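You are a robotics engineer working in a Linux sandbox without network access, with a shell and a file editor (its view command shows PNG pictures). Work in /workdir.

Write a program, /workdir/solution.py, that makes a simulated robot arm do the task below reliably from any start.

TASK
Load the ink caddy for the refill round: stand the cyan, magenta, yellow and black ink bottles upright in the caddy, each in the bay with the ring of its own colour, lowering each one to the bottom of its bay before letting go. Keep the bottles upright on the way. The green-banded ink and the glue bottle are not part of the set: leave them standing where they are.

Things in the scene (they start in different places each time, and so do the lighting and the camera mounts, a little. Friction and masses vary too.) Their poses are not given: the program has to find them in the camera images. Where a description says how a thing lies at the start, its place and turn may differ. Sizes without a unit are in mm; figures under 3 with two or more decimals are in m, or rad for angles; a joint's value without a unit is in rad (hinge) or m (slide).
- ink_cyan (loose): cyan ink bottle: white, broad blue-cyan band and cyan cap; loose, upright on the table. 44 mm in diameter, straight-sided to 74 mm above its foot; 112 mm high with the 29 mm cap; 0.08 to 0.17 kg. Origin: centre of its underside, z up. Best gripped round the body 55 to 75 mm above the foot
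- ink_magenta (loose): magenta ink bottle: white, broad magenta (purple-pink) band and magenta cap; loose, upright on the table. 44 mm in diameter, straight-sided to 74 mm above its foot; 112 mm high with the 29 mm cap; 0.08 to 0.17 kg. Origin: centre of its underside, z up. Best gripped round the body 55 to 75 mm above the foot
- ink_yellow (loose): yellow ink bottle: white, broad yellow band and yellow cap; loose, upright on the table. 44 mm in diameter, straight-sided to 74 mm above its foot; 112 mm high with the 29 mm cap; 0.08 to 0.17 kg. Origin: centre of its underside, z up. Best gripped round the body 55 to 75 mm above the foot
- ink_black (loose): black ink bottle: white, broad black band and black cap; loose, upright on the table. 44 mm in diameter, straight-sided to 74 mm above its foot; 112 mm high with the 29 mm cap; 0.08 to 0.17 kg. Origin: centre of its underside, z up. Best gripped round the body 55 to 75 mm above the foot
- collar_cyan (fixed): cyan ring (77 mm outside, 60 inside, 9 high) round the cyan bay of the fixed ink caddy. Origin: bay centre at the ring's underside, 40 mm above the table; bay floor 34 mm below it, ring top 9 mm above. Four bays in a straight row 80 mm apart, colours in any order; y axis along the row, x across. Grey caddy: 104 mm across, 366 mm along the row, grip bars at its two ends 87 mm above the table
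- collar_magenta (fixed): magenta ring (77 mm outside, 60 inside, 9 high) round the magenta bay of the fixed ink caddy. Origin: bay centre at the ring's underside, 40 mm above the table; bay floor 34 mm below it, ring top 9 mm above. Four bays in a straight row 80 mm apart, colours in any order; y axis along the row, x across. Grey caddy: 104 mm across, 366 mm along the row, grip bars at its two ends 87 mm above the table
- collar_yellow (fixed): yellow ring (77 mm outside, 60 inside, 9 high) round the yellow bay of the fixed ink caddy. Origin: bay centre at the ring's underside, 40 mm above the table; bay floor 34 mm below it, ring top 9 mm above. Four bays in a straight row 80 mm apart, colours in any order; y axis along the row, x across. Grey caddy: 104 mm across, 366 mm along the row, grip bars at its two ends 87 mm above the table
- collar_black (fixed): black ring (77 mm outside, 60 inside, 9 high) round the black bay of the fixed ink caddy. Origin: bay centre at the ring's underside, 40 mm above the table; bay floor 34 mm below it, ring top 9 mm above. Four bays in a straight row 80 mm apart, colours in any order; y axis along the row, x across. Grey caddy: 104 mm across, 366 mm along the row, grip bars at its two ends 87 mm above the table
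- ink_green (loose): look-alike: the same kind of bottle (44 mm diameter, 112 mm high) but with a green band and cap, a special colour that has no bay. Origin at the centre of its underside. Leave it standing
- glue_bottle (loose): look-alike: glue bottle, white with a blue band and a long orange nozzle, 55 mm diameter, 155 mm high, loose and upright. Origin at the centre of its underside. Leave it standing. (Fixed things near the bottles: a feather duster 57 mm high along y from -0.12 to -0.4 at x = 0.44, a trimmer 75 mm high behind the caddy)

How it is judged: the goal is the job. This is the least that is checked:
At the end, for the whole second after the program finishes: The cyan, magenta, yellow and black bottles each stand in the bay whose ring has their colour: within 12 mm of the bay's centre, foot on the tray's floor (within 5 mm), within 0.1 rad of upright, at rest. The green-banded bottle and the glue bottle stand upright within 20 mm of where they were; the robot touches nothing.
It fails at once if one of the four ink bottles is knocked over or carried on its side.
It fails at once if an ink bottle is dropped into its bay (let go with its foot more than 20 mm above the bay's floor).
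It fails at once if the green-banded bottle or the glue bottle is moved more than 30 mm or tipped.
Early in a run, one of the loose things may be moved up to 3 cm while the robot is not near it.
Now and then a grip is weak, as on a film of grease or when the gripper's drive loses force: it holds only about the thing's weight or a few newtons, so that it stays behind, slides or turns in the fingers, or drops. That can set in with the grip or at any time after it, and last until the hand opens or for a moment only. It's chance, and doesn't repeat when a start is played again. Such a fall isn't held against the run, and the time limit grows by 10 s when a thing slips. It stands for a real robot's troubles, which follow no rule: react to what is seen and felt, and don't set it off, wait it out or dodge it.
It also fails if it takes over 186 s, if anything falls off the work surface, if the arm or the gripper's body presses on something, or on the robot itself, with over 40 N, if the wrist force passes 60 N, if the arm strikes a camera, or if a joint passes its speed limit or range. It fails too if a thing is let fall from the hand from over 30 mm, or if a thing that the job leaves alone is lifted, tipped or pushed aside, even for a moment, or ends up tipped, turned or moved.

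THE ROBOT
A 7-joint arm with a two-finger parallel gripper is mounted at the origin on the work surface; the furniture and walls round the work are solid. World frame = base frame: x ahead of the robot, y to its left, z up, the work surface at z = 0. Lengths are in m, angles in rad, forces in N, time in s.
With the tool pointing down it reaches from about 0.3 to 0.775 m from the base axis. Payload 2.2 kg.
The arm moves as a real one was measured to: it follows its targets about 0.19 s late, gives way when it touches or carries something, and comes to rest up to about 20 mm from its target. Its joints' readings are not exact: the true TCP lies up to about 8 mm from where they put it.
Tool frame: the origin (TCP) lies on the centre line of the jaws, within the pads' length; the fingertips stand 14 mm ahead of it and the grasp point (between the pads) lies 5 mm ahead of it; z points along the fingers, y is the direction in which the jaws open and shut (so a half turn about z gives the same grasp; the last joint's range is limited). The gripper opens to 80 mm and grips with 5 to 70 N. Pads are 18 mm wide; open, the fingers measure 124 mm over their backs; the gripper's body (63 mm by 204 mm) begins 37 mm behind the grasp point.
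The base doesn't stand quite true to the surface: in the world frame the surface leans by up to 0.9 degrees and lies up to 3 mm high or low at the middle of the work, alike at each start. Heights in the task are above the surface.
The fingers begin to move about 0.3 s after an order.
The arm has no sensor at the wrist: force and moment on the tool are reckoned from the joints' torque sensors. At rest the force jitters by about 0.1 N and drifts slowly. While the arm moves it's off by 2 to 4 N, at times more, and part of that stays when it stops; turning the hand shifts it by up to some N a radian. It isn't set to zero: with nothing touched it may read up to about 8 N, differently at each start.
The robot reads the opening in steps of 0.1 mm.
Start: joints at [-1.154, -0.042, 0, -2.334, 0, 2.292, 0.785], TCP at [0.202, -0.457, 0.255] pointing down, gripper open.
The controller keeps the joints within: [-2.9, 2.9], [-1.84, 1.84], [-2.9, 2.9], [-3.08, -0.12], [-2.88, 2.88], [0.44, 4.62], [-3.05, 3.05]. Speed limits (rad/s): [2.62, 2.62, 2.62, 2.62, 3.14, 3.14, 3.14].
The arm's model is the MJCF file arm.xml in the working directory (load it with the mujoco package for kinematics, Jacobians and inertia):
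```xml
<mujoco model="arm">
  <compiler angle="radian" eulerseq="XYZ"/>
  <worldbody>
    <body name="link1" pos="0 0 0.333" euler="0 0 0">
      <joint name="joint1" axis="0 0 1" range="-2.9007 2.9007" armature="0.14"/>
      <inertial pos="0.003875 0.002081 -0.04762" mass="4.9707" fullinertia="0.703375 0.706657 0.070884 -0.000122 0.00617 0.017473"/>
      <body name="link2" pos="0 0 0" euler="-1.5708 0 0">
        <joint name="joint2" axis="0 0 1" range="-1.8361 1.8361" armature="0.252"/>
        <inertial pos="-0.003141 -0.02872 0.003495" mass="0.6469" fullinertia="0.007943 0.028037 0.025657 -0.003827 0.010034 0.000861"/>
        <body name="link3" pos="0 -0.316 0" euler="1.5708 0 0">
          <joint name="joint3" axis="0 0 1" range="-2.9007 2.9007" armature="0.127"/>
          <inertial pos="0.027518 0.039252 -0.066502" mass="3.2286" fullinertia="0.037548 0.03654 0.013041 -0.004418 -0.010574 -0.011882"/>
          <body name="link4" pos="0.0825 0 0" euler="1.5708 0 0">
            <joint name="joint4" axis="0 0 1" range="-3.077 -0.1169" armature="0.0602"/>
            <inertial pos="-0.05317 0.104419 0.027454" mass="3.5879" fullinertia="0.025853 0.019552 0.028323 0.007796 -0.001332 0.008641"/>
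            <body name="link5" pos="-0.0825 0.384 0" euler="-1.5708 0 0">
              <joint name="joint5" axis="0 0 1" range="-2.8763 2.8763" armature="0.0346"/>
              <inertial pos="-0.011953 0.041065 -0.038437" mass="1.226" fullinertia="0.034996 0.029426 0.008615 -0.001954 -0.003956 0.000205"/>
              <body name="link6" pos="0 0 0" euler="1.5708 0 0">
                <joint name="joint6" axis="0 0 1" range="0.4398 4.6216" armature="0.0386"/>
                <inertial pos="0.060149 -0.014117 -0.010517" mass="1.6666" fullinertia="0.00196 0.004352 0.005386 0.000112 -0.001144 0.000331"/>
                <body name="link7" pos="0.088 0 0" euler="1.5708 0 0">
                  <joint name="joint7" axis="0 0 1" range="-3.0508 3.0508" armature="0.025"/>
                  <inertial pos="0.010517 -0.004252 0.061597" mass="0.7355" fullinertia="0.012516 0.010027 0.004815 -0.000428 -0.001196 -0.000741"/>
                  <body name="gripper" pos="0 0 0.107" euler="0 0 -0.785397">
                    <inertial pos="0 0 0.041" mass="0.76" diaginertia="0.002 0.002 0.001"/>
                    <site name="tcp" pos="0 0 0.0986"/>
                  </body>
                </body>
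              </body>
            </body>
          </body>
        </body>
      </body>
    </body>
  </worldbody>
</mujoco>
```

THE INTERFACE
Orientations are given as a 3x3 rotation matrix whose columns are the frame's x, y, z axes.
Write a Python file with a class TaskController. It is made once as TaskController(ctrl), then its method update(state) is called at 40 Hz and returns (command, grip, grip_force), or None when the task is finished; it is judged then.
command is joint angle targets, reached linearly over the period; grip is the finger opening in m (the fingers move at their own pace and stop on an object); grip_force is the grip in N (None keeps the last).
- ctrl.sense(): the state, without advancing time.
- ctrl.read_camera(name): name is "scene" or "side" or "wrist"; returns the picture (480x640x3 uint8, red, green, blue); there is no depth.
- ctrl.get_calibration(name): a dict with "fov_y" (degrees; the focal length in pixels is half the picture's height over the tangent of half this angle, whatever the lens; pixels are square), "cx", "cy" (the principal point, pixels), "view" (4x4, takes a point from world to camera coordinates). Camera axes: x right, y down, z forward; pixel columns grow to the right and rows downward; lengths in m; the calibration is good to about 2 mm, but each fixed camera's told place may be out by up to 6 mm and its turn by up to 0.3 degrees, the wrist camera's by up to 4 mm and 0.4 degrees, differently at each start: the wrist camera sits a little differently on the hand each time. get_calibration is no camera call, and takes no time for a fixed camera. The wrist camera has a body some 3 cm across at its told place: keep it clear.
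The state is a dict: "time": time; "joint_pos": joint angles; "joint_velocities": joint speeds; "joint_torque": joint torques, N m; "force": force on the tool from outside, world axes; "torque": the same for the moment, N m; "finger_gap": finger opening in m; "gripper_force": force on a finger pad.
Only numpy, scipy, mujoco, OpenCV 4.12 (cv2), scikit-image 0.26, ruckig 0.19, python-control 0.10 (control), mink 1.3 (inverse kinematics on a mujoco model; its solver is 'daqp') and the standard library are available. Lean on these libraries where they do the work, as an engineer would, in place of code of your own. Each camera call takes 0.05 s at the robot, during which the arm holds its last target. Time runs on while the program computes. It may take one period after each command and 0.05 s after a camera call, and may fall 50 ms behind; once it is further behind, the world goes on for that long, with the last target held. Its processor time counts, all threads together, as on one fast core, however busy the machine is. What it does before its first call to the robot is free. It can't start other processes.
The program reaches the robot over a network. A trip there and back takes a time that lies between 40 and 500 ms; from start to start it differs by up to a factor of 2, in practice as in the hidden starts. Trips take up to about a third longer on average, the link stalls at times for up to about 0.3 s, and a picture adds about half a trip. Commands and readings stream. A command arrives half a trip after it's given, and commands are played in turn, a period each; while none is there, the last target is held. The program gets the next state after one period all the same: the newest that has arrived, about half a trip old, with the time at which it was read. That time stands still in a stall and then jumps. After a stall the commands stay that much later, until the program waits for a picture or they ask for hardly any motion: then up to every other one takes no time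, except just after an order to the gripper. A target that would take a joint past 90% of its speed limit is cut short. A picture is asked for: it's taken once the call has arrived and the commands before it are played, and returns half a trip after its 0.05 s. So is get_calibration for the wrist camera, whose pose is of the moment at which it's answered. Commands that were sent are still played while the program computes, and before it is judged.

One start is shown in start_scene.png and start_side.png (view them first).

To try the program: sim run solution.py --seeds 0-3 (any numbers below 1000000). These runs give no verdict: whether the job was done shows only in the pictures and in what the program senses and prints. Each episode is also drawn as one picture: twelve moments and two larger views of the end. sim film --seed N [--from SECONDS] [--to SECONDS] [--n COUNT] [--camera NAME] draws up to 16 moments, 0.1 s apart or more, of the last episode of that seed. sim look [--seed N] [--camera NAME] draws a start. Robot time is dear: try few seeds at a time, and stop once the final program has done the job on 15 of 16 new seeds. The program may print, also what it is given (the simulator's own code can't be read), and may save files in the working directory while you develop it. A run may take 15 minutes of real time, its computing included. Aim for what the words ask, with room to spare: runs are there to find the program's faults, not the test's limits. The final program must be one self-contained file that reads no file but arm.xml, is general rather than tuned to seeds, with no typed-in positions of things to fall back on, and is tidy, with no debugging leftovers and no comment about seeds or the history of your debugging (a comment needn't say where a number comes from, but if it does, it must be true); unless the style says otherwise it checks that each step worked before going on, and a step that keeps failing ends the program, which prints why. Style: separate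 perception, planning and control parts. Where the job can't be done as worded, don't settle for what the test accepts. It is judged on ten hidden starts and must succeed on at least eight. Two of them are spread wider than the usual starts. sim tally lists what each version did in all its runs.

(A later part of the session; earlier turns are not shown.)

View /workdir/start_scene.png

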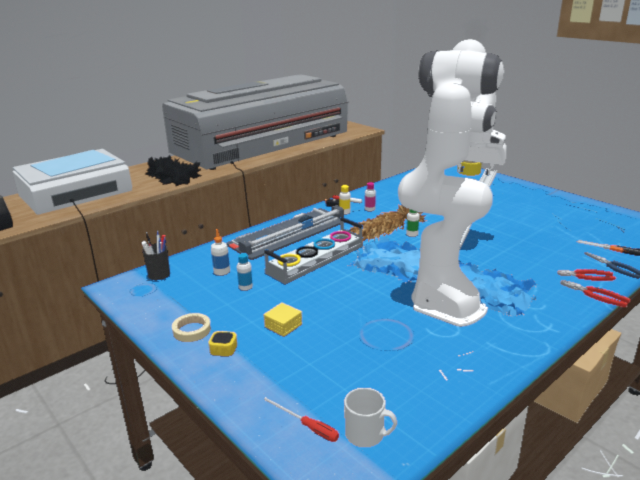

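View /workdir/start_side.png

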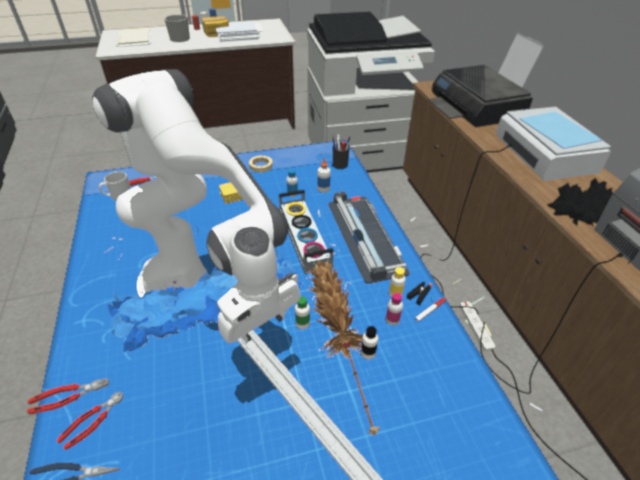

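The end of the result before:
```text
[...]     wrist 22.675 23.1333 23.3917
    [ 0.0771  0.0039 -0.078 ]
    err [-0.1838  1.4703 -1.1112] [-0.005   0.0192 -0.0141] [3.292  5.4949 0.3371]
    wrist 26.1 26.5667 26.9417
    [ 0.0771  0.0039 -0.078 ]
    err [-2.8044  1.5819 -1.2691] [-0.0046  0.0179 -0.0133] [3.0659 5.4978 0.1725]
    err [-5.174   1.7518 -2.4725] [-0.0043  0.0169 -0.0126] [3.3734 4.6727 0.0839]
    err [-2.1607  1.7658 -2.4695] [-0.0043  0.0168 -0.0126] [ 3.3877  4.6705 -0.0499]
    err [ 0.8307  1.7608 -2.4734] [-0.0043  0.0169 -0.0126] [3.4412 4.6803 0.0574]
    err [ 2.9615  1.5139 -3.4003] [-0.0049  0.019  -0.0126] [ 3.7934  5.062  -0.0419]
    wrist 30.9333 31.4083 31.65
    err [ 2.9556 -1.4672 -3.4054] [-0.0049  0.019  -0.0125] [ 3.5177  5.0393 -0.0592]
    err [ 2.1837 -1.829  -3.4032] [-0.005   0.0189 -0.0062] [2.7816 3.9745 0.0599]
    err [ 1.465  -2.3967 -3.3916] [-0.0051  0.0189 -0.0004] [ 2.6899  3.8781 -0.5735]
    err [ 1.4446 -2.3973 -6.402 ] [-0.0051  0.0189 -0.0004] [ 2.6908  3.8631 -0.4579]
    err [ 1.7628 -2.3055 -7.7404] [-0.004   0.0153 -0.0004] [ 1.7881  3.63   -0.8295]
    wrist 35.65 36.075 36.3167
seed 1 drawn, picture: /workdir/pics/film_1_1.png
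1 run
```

```bash
cd /workdir; ls dev; python3 -c "
import cv2,numpy as np,pickle,glob
log,pics=pickle.load(open(glob.glob('dev/p1_*')[0],'rb'))
I=[p[1][:,:,::-1] for p in pics[3:]]
cv2.imwrite('/tmp/a.png',np.vstack([np.hstack(I[0:3]),np.hstack(I[3:6]),np.hstack(I[6:9])]))
"; python3 -c "import matplotlib"
```

View /tmp/a.png

```text
p1_15521.pkl
probe1.py
```

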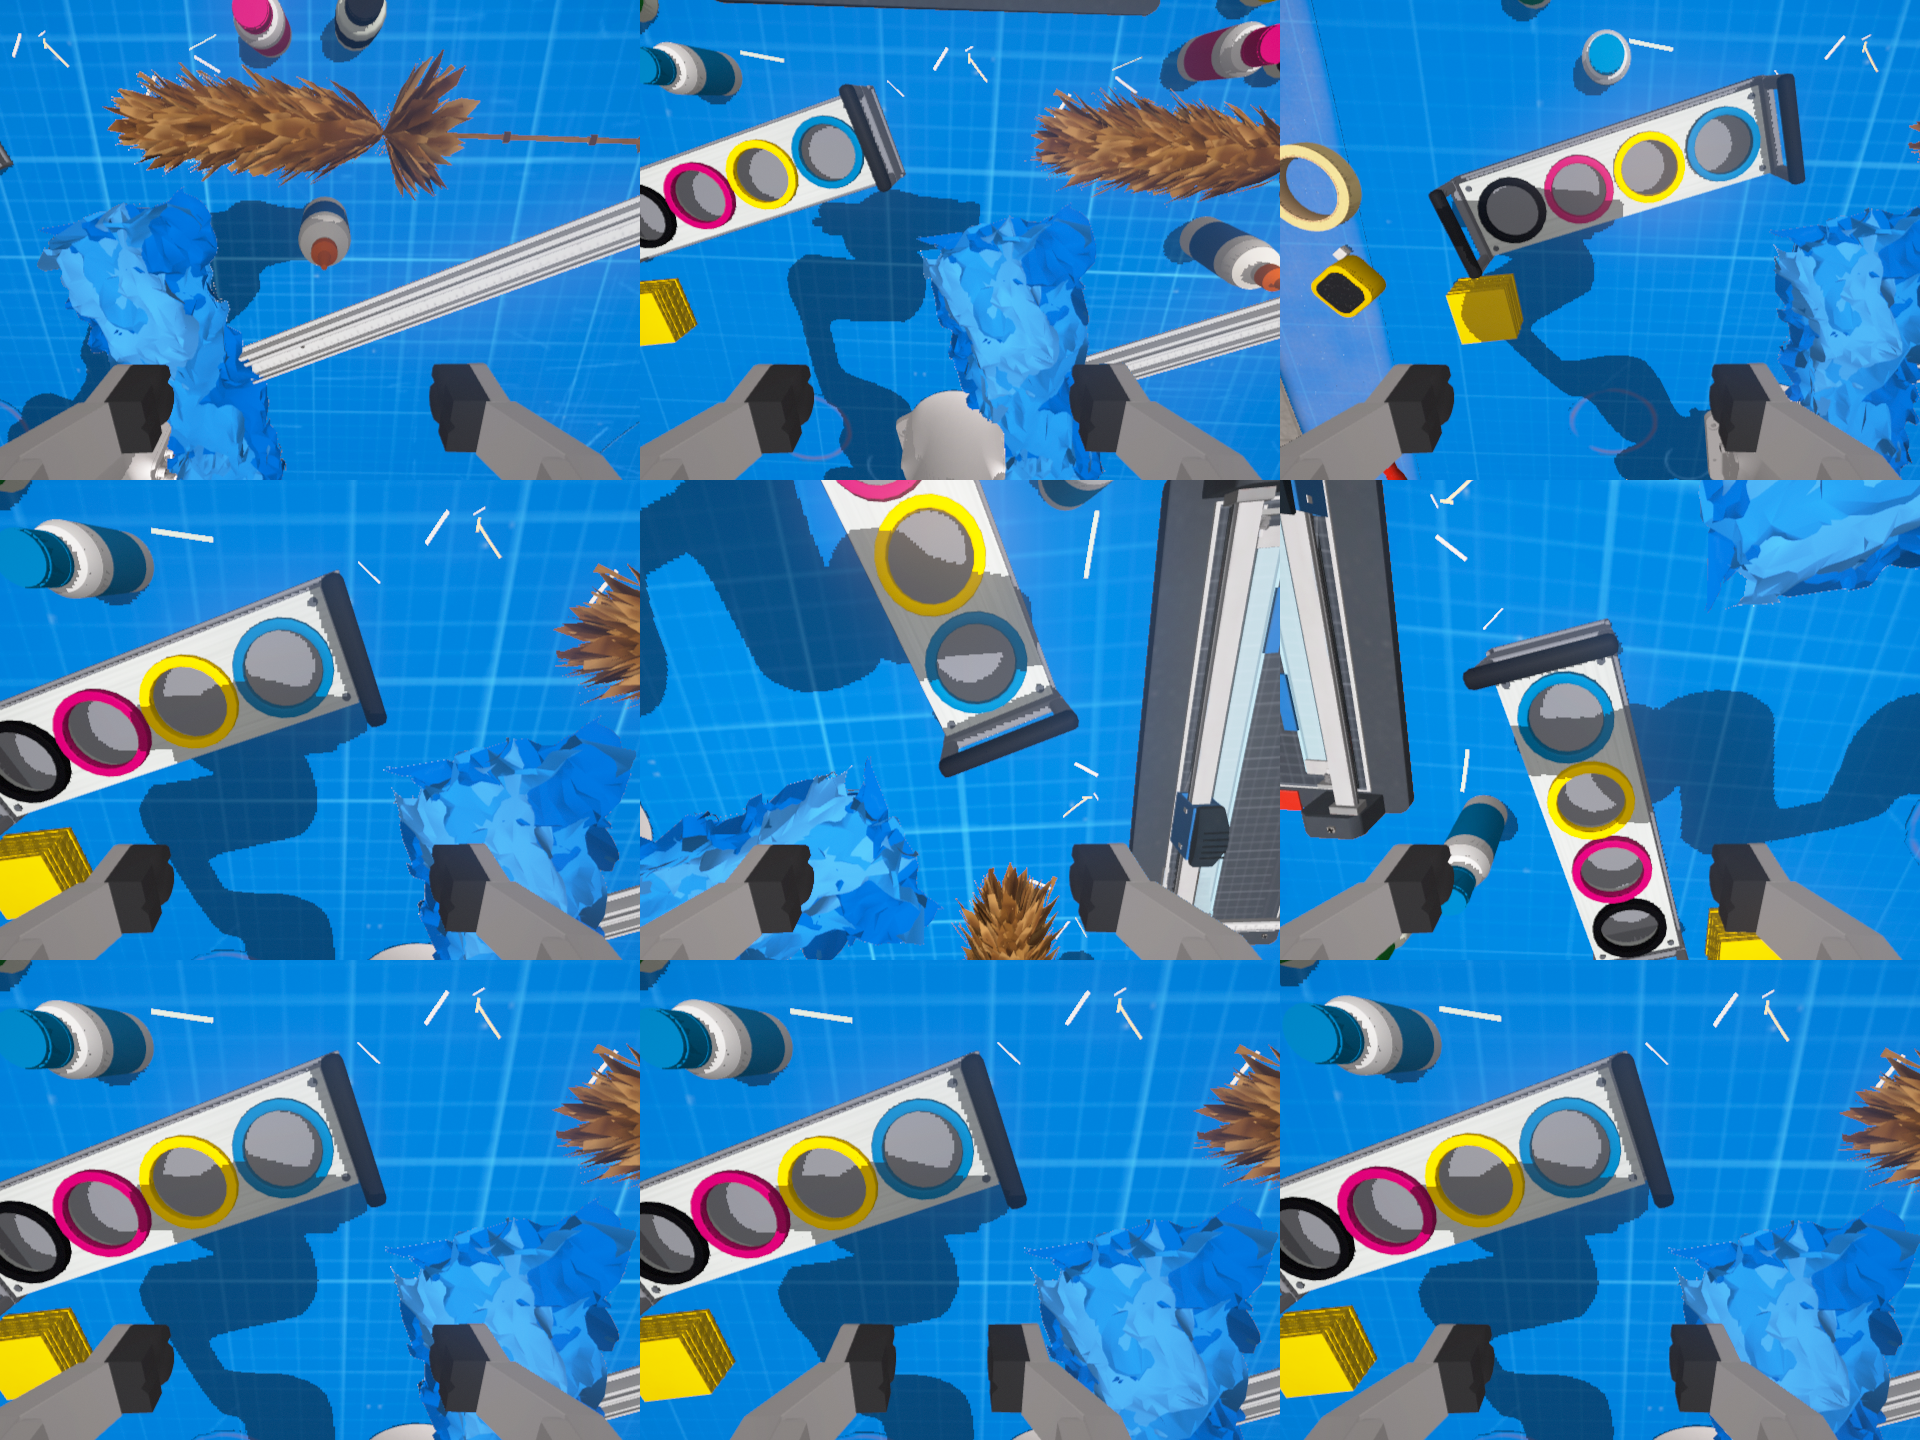

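```bash
cd /workdir; cat > /tmp/pl.py <<'E'
import cv2,numpy as np,pickle,glob
import matplotlib; matplotlib.use('Agg'); import matplotlib.pyplot as P
log,pics=pickle.load(open(glob.glob('dev/p1_*')[0],'rb'))
t=np.array([l[0]['time'] for l in log]);q=np.array([l[0]['joint_pos'] for l in log]);c=np.array([l[1] for l in log])
F=np.array([l[0]['force'] for l in log])
f,a=P.subplots(9,1,figsize=(19,18))
for j in range(7):
    a[j].plot(t,(c-q)[:,j]*1000,'.-',ms=2);a[j].set_ylim(-40,40);a[j].grid();b=a[j].twinx();b.plot(t,c[:,j],'r',lw=.5);b.plot(t,q[:,j],'g',lw=.5)
a[7].plot(t,F);a[8].plot(t,[l[0]['finger_gap'] for l in log]);a[8].plot(t,[l[2] for l in log])
P.tight_layout();P.savefig('/tmp/a.png')
print(q[-20:].std(0))
I=[p[1][:,:,::-1] for p in pics]
z=lambda im,x,y:cv2.resize(im[y:y+160,x:x+210],None,fx=4,fy=4,interpolation=cv2.INTER_CUBIC)
cv2.imwrite('/tmp/b.png',np.vstack([np.hstack([z(I[6],0,0),z(cv2.imread('pics/look_13.png'),20,160)]),np.hstack([z(I[10],200,320),z(I[5],230,0)])]))
E
python3 /tmp/pl.py
```

View /tmp/a.png

View /tmp/b.png

```text
[6.54038819e-06 1.44502705e-03 5.72218256e-06 5.42793356e-06
 6.98531740e-06 9.96820376e-06 8.32208474e-06]
```

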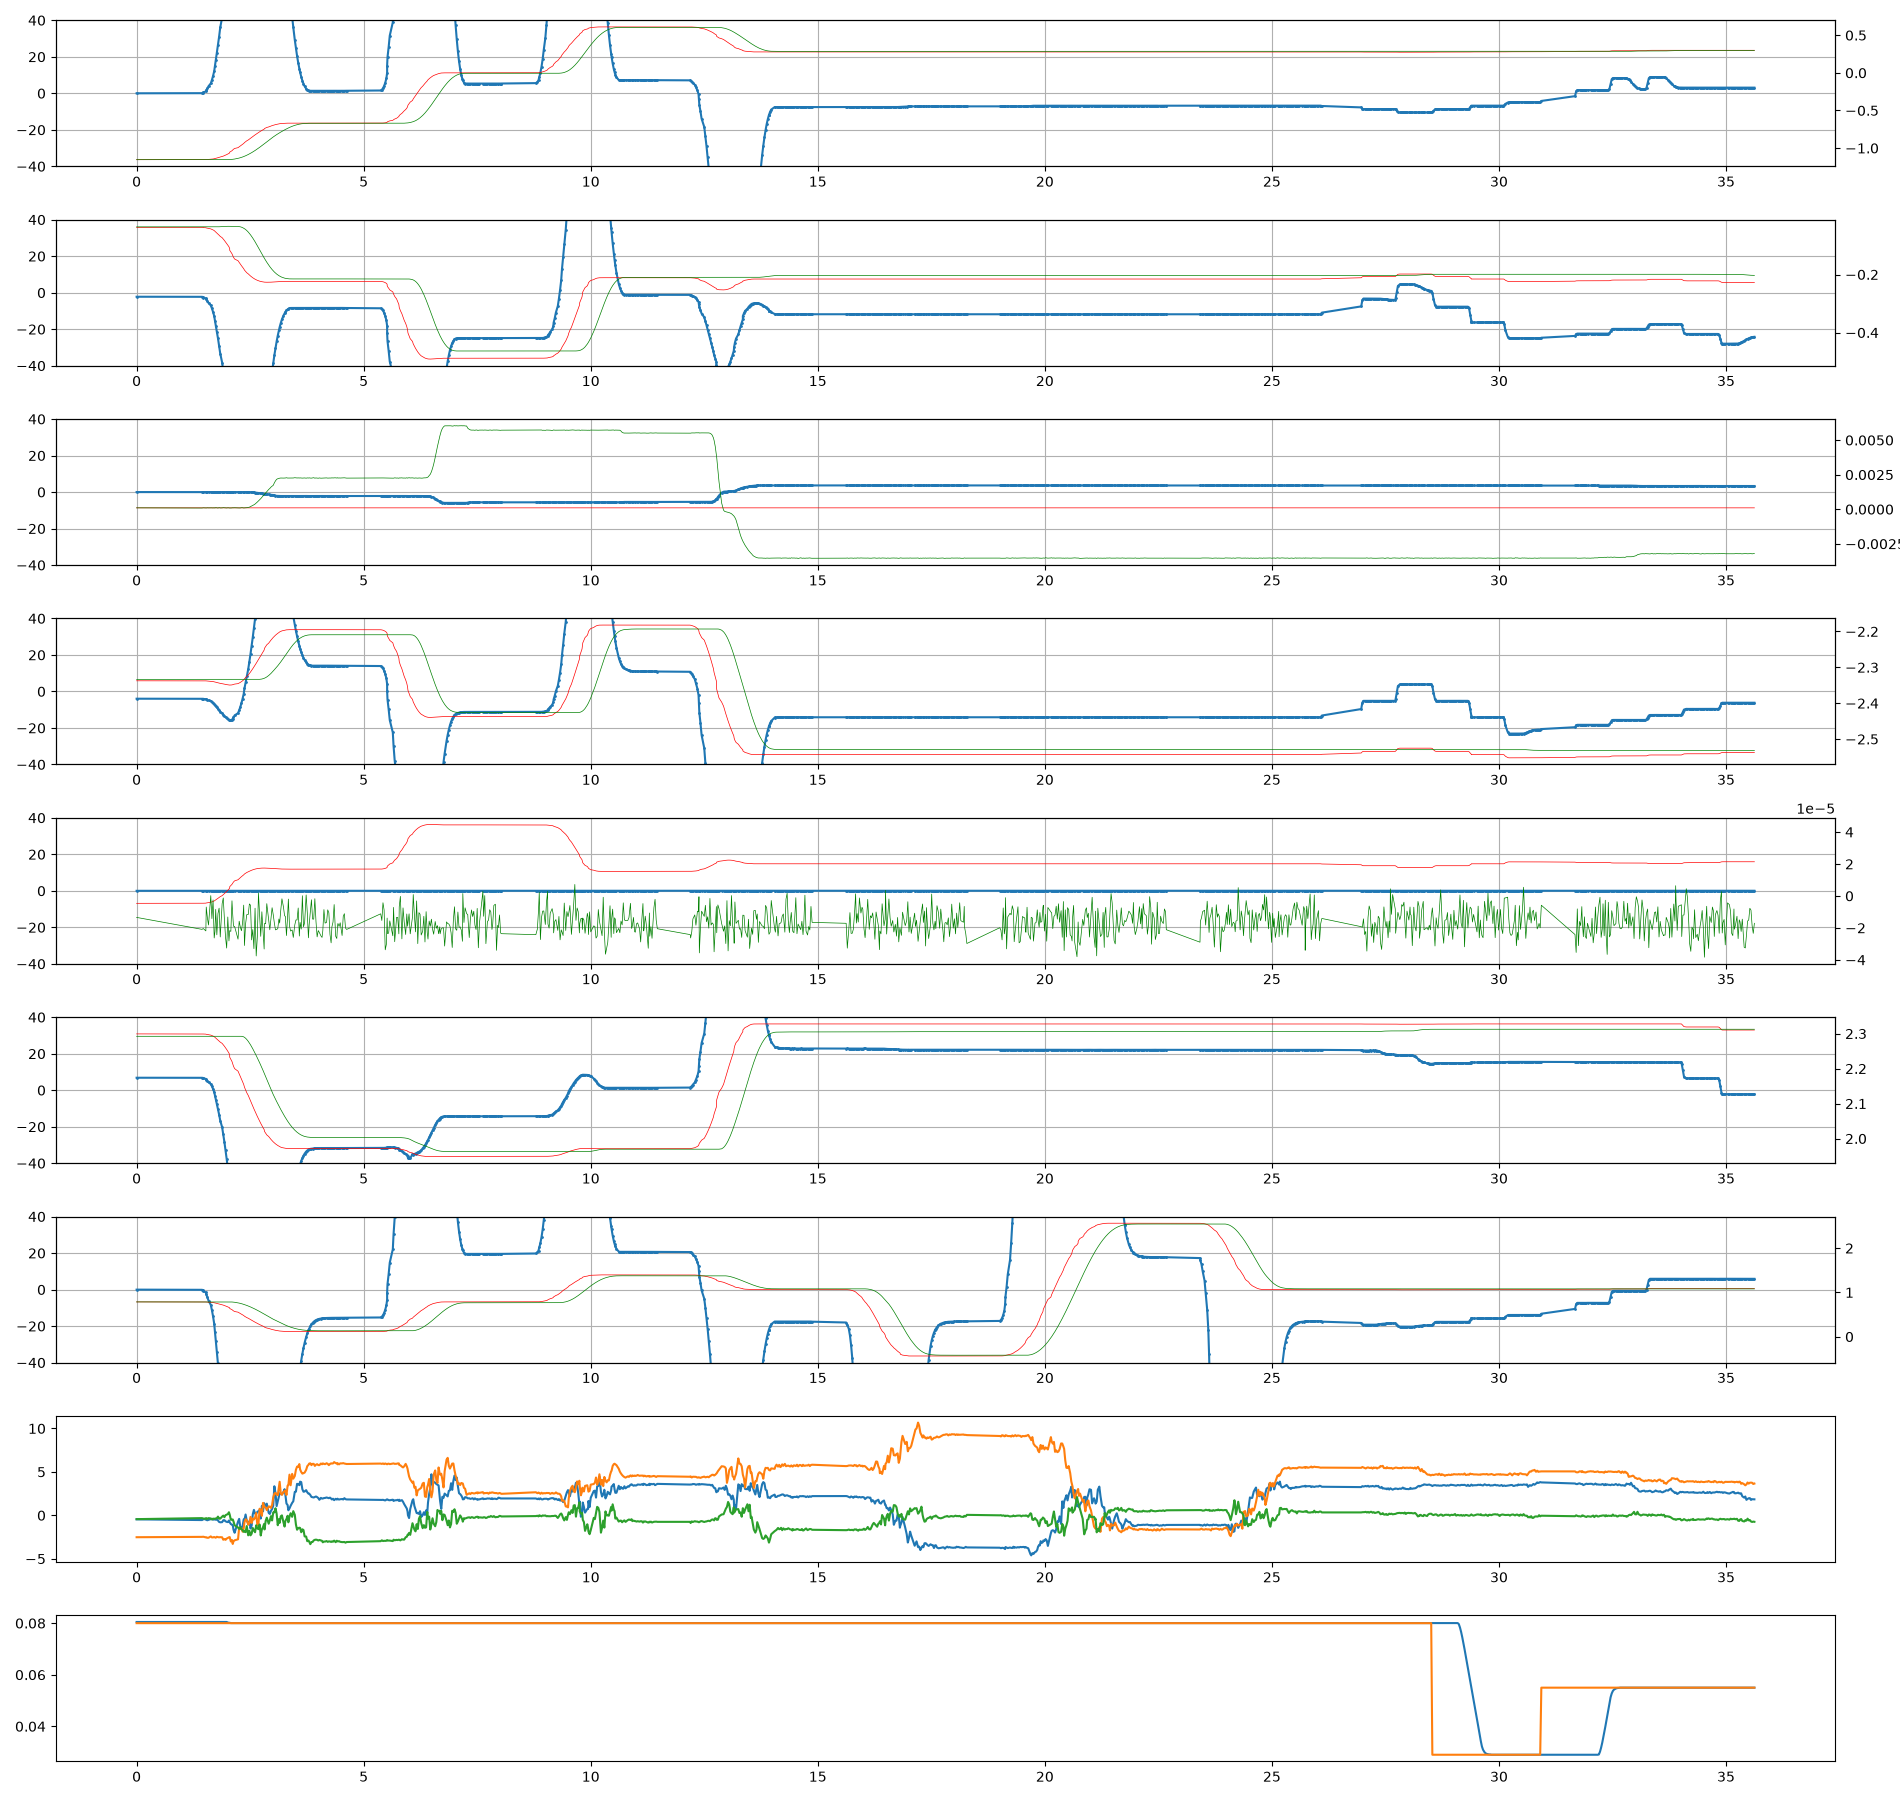

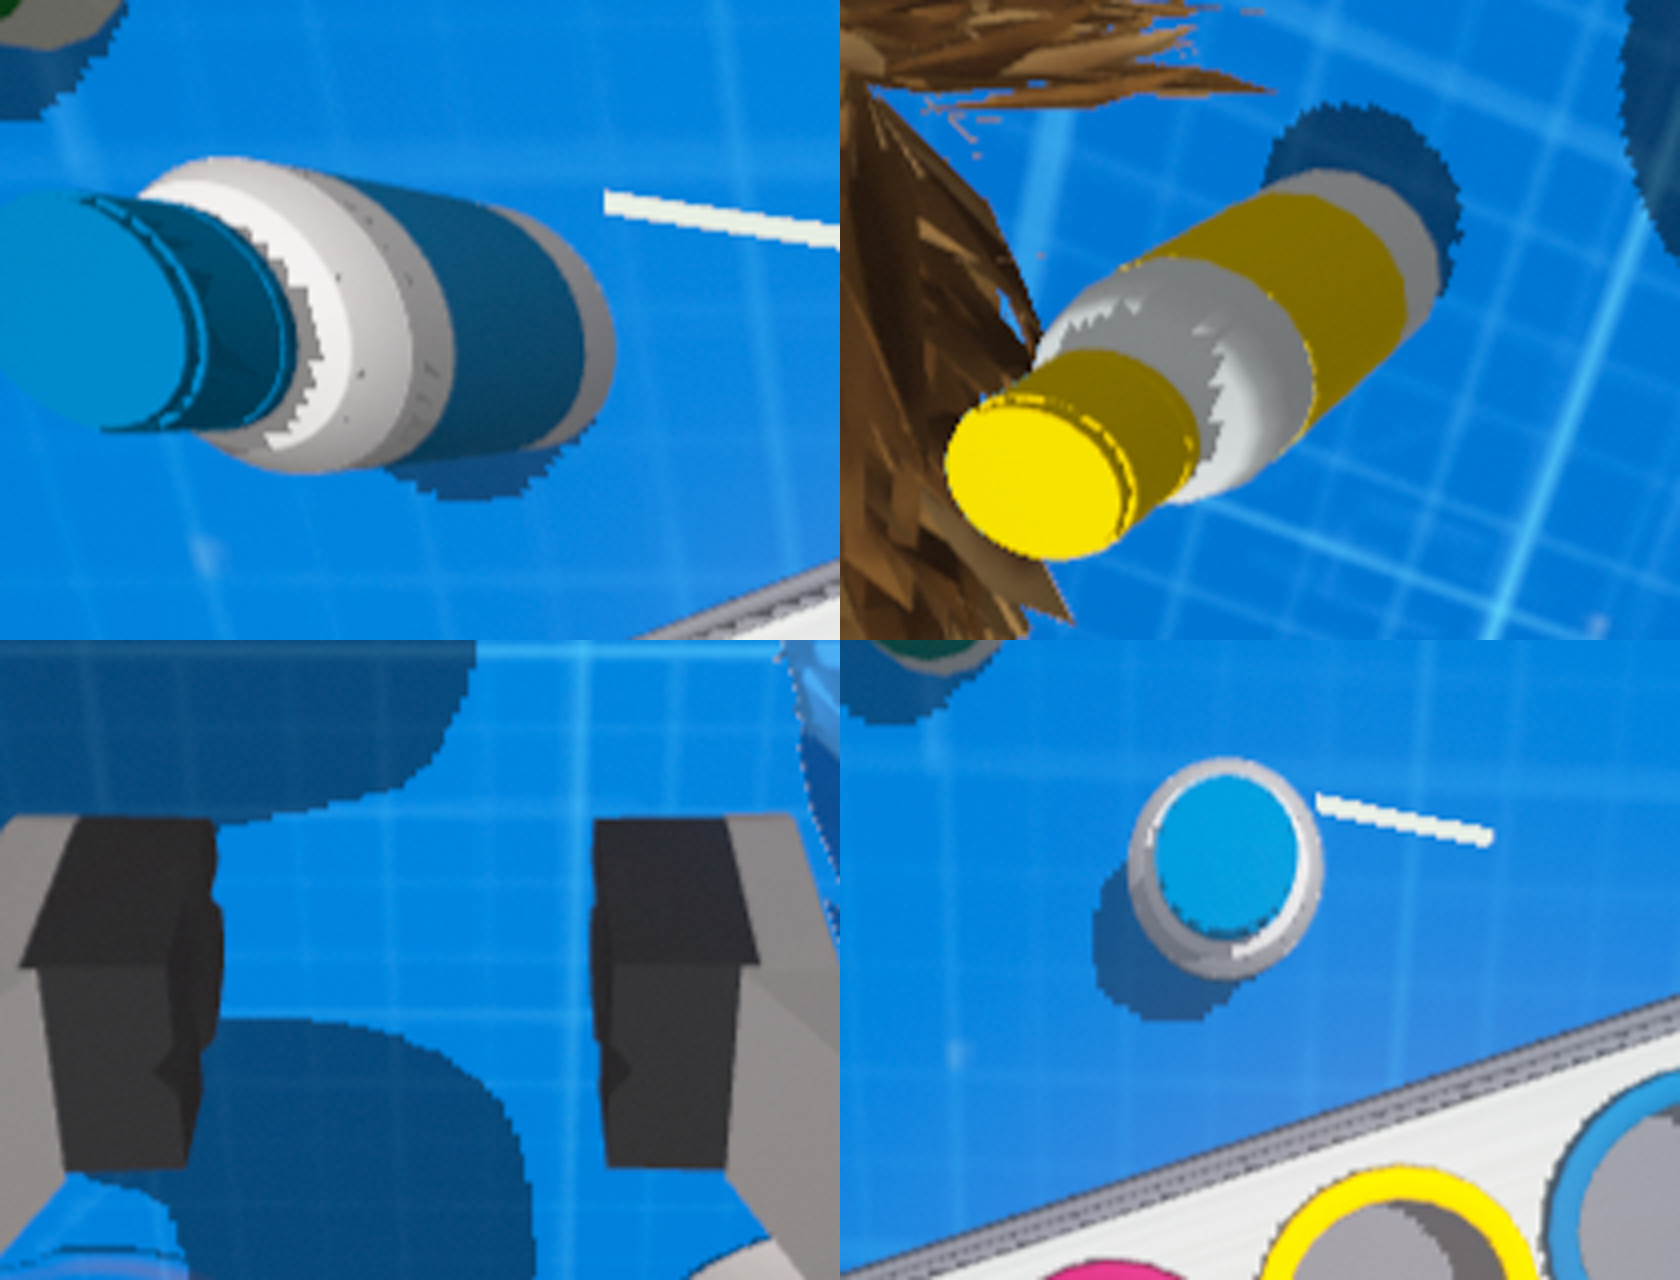

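```bash
cd /workdir; cat > /tmp/id.py <<'E'
import cv2,numpy as np,pickle,glob,mujoco
import matplotlib; matplotlib.use('Agg'); import matplotlib.pyplot as P
np.set_printoptions(precision=3,suppress=True,linewidth=150)
m=mujoco.MjModel.from_xml_path('arm.xml');d=mujoco.MjData(m)
log,pics=pickle.load(open(glob.glob('dev/p1_*')[0],'rb'))
t=np.array([l[0]['time'] for l in log]);q=np.array([l[0]['joint_pos'] for l in log]);c=np.array([l[1] for l in log]);v=np.array([l[0]['joint_velocities'] for l in log])
br=[0,1]+[i for i in range(2,len(t)) if t[i]-t[i-1]>.6]+[len(t)]
tc=t.copy()
for a,b in zip(br[:-1],br[1:]):
    o=t[a:b]-np.arange(b-a)*.025; print(a,b,o.min(),np.median(o),o.max()); tc[a:b]=np.median(o)+np.arange(b-a)*.025
def J(q):
    d.qpos[:]=q;mujoco.mj_forward(m,d);j=np.zeros((6,7));mujoco.mj_jacSite(m,d,j[:3],j[3:],0);return j
Js=np.array([J(x) for x in q])
for kx in (400,750):
  print(kx)
  for b in br[2:]+list(range(br[-3]+30,len(t),32)):
    i=b-1;K=np.diag([40,30,50,25,35,25,10.])+Js[i].T@np.diag([kx]*3+[15]*3)@Js[i];print(round(t[i],1),K@(c[i-1]-q[i]))
print(np.diff(t[1:130]))
f,a=P.subplots(7,1,figsize=(19,16))
for j in range(7):
    a[j].plot(tc[1:],np.diff(c[:,j])*40,'r');a[j].plot(t,v[:,j],'g.-');a[j].set_xlim(1,15);a[j].grid()
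P.tight_layout();P.savefig('/tmp/a.png')
E
python3 /tmp/id.py
```

View /tmp/a.png

```text
0 1 0.0 0.0 0.0
1 129 1.4083 1.4500000000000002 1.4583000000000004
129 237 5.324999999999999 5.370850000000001 5.375
237 345 8.75 8.7917 8.8
345 453 12.149999999999999 12.2 12.200000000000001
453 561 15.583299999999998 15.625 15.633300000000002
561 709 18.9667 19.0 19.008300000000002
709 817 23.375 23.4167 23.425
817 977 26.9167 26.9667 26.966700000000003
977 1136 31.625 31.674999999999997 31.675000000000004
400
4.6 [ 0.204 -1.699  0.035  1.4   -0.107 -0.87  -0.374]
8.0 [-0.074 -1.446 -0.556 -0.396  0.147 -0.825  0.485]
11.5 [ 0.179 -1.308 -0.378  1.948  0.181  0.708  0.488]
14.9 [-0.412 -0.858  0.088  0.134 -0.208  0.911 -0.378]
18.3 [-0.363 -0.838  0.119  0.095 -0.204  0.872 -0.381]
22.7 [-0.843 -0.836 -0.365  0.095  0.152  0.87   0.494]
26.1 [-0.314 -0.836  0.15   0.094 -0.202  0.87  -0.385]
30.9 [-0.115 -1.535  0.265 -0.183 -0.156  0.529 -0.328]
35.6 [ 0.609 -2.294  0.625  1.237  0.091  0.368  0.053]
27.7 [-0.544 -0.684  0.004  0.726 -0.226  0.995 -0.386]
28.5 [-0.774 -0.802 -0.142  1.5   -0.247  1.076 -0.384]
29.3 [-0.557 -0.978 -0.009  0.812 -0.217  0.849 -0.366]
30.1 [-0.338 -1.142  0.127  0.116 -0.186  0.62  -0.346]
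30.9 [-0.115 -1.535  0.266 -0.184 -0.155  0.528 -0.328]
32.4 [ 0.652 -1.485  0.734  0.016 -0.049  0.595 -0.26 ]
33.2 [ 0.604 -1.434  0.653  0.222  0.02   0.664 -0.1  ]
34.0 [ 0.611 -1.382  0.626  0.431  0.09   0.733  0.052]
34.8 [ 0.608 -2.075  0.624  1.025  0.09   0.619  0.053]
35.6 [ 0.609 -2.303  0.625  1.245  0.091  0.372  0.053]
750
4.6 [ 0.142 -3.087 -0.027  2.437 -0.126 -0.818 -0.374]
8.0 [-0.072 -2.064 -0.555 -0.489  0.148 -1.227  0.485]
11.5 [ 0.33  -2.246 -0.229  3.238  0.229  1.124  0.488]
14.9 [-0.686 -1.029 -0.17   0.291 -0.267  0.94  -0.378]
18.3 [-0.611 -0.999 -0.114  0.227 -0.257  0.889 -0.381]
22.7 [-1.067 -0.998 -0.575  0.226  0.104  0.887  0.494]
26.1 [-0.537 -0.997 -0.059  0.225 -0.25   0.887 -0.385]
30.9 [-0.211 -1.966  0.176 -0.144 -0.176  0.395 -0.328]
35.6 [ 1.028 -3.459  1.019  2.248  0.179  0.531  0.053]
27.7 [-0.894 -0.937 -0.325  1.232 -0.3    1.196 -0.386]
28.5 [-1.249 -1.304 -0.589  2.501 -0.346  1.473 -0.384]
29.3 [-0.907 -1.403 -0.338  1.407 -0.291  1.039 -0.366]
30.1 [-0.562 -1.485 -0.083  0.298 -0.233  0.601 -0.346]
30.9 [-0.21  -1.967  0.178 -0.145 -0.175  0.394 -0.328]
32.4 [ 0.996 -1.938  1.059  0.173  0.024  0.522 -0.26 ]
33.2 [ 0.97  -1.912  0.998  0.502  0.097  0.653 -0.1  ]
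34.0 [ 1.03  -1.883  1.021  0.833  0.178  0.784  0.052]
34.8 [ 1.026 -3.04   1.018  1.874  0.178  0.761  0.053]
35.6 [ 1.028 -3.474  1.019  2.262  0.179  0.536  0.053]
[0.025 0.    0.058 0.008 0.025 0.025 0.05  0.025 0.025 0.025 0.017 0.017 0.025 0.025 0.025 0.025 0.042 0.025 0.025 0.025 0.025 0.025 0.025 0.017
 0.    0.025 0.025 0.017 0.017 0.025 0.075 0.025 0.025 0.025 0.025 0.025 0.017 0.025 0.025 0.033 0.025 0.025 0.025 0.025 0.025 0.025 0.025 0.025
 0.025 0.025 0.025 0.025 0.025 0.025 0.008 0.025 0.025 0.042 0.025 0.025 0.025 0.025 0.025 0.025 0.025 0.025 0.025 0.017 0.025 0.025 0.033 0.025
 0.017 0.025 0.025 0.017 0.025 0.025 0.033 0.025 0.033 0.025 0.025 0.025 0.025 0.017 0.025 0.025 0.025 0.025 0.033 0.025 0.025 0.017 0.025 0.025
 0.025 0.025 0.025 0.025 0.025 0.025 0.025 0.033 0.025 0.017 0.025 0.025 0.033 0.025 0.025 0.025 0.025 0.017 0.025 0.025 0.033 0.025 0.017 0.008
 0.025 0.025 0.042 0.025 0.025 0.025 0.025 0.75 ]
```

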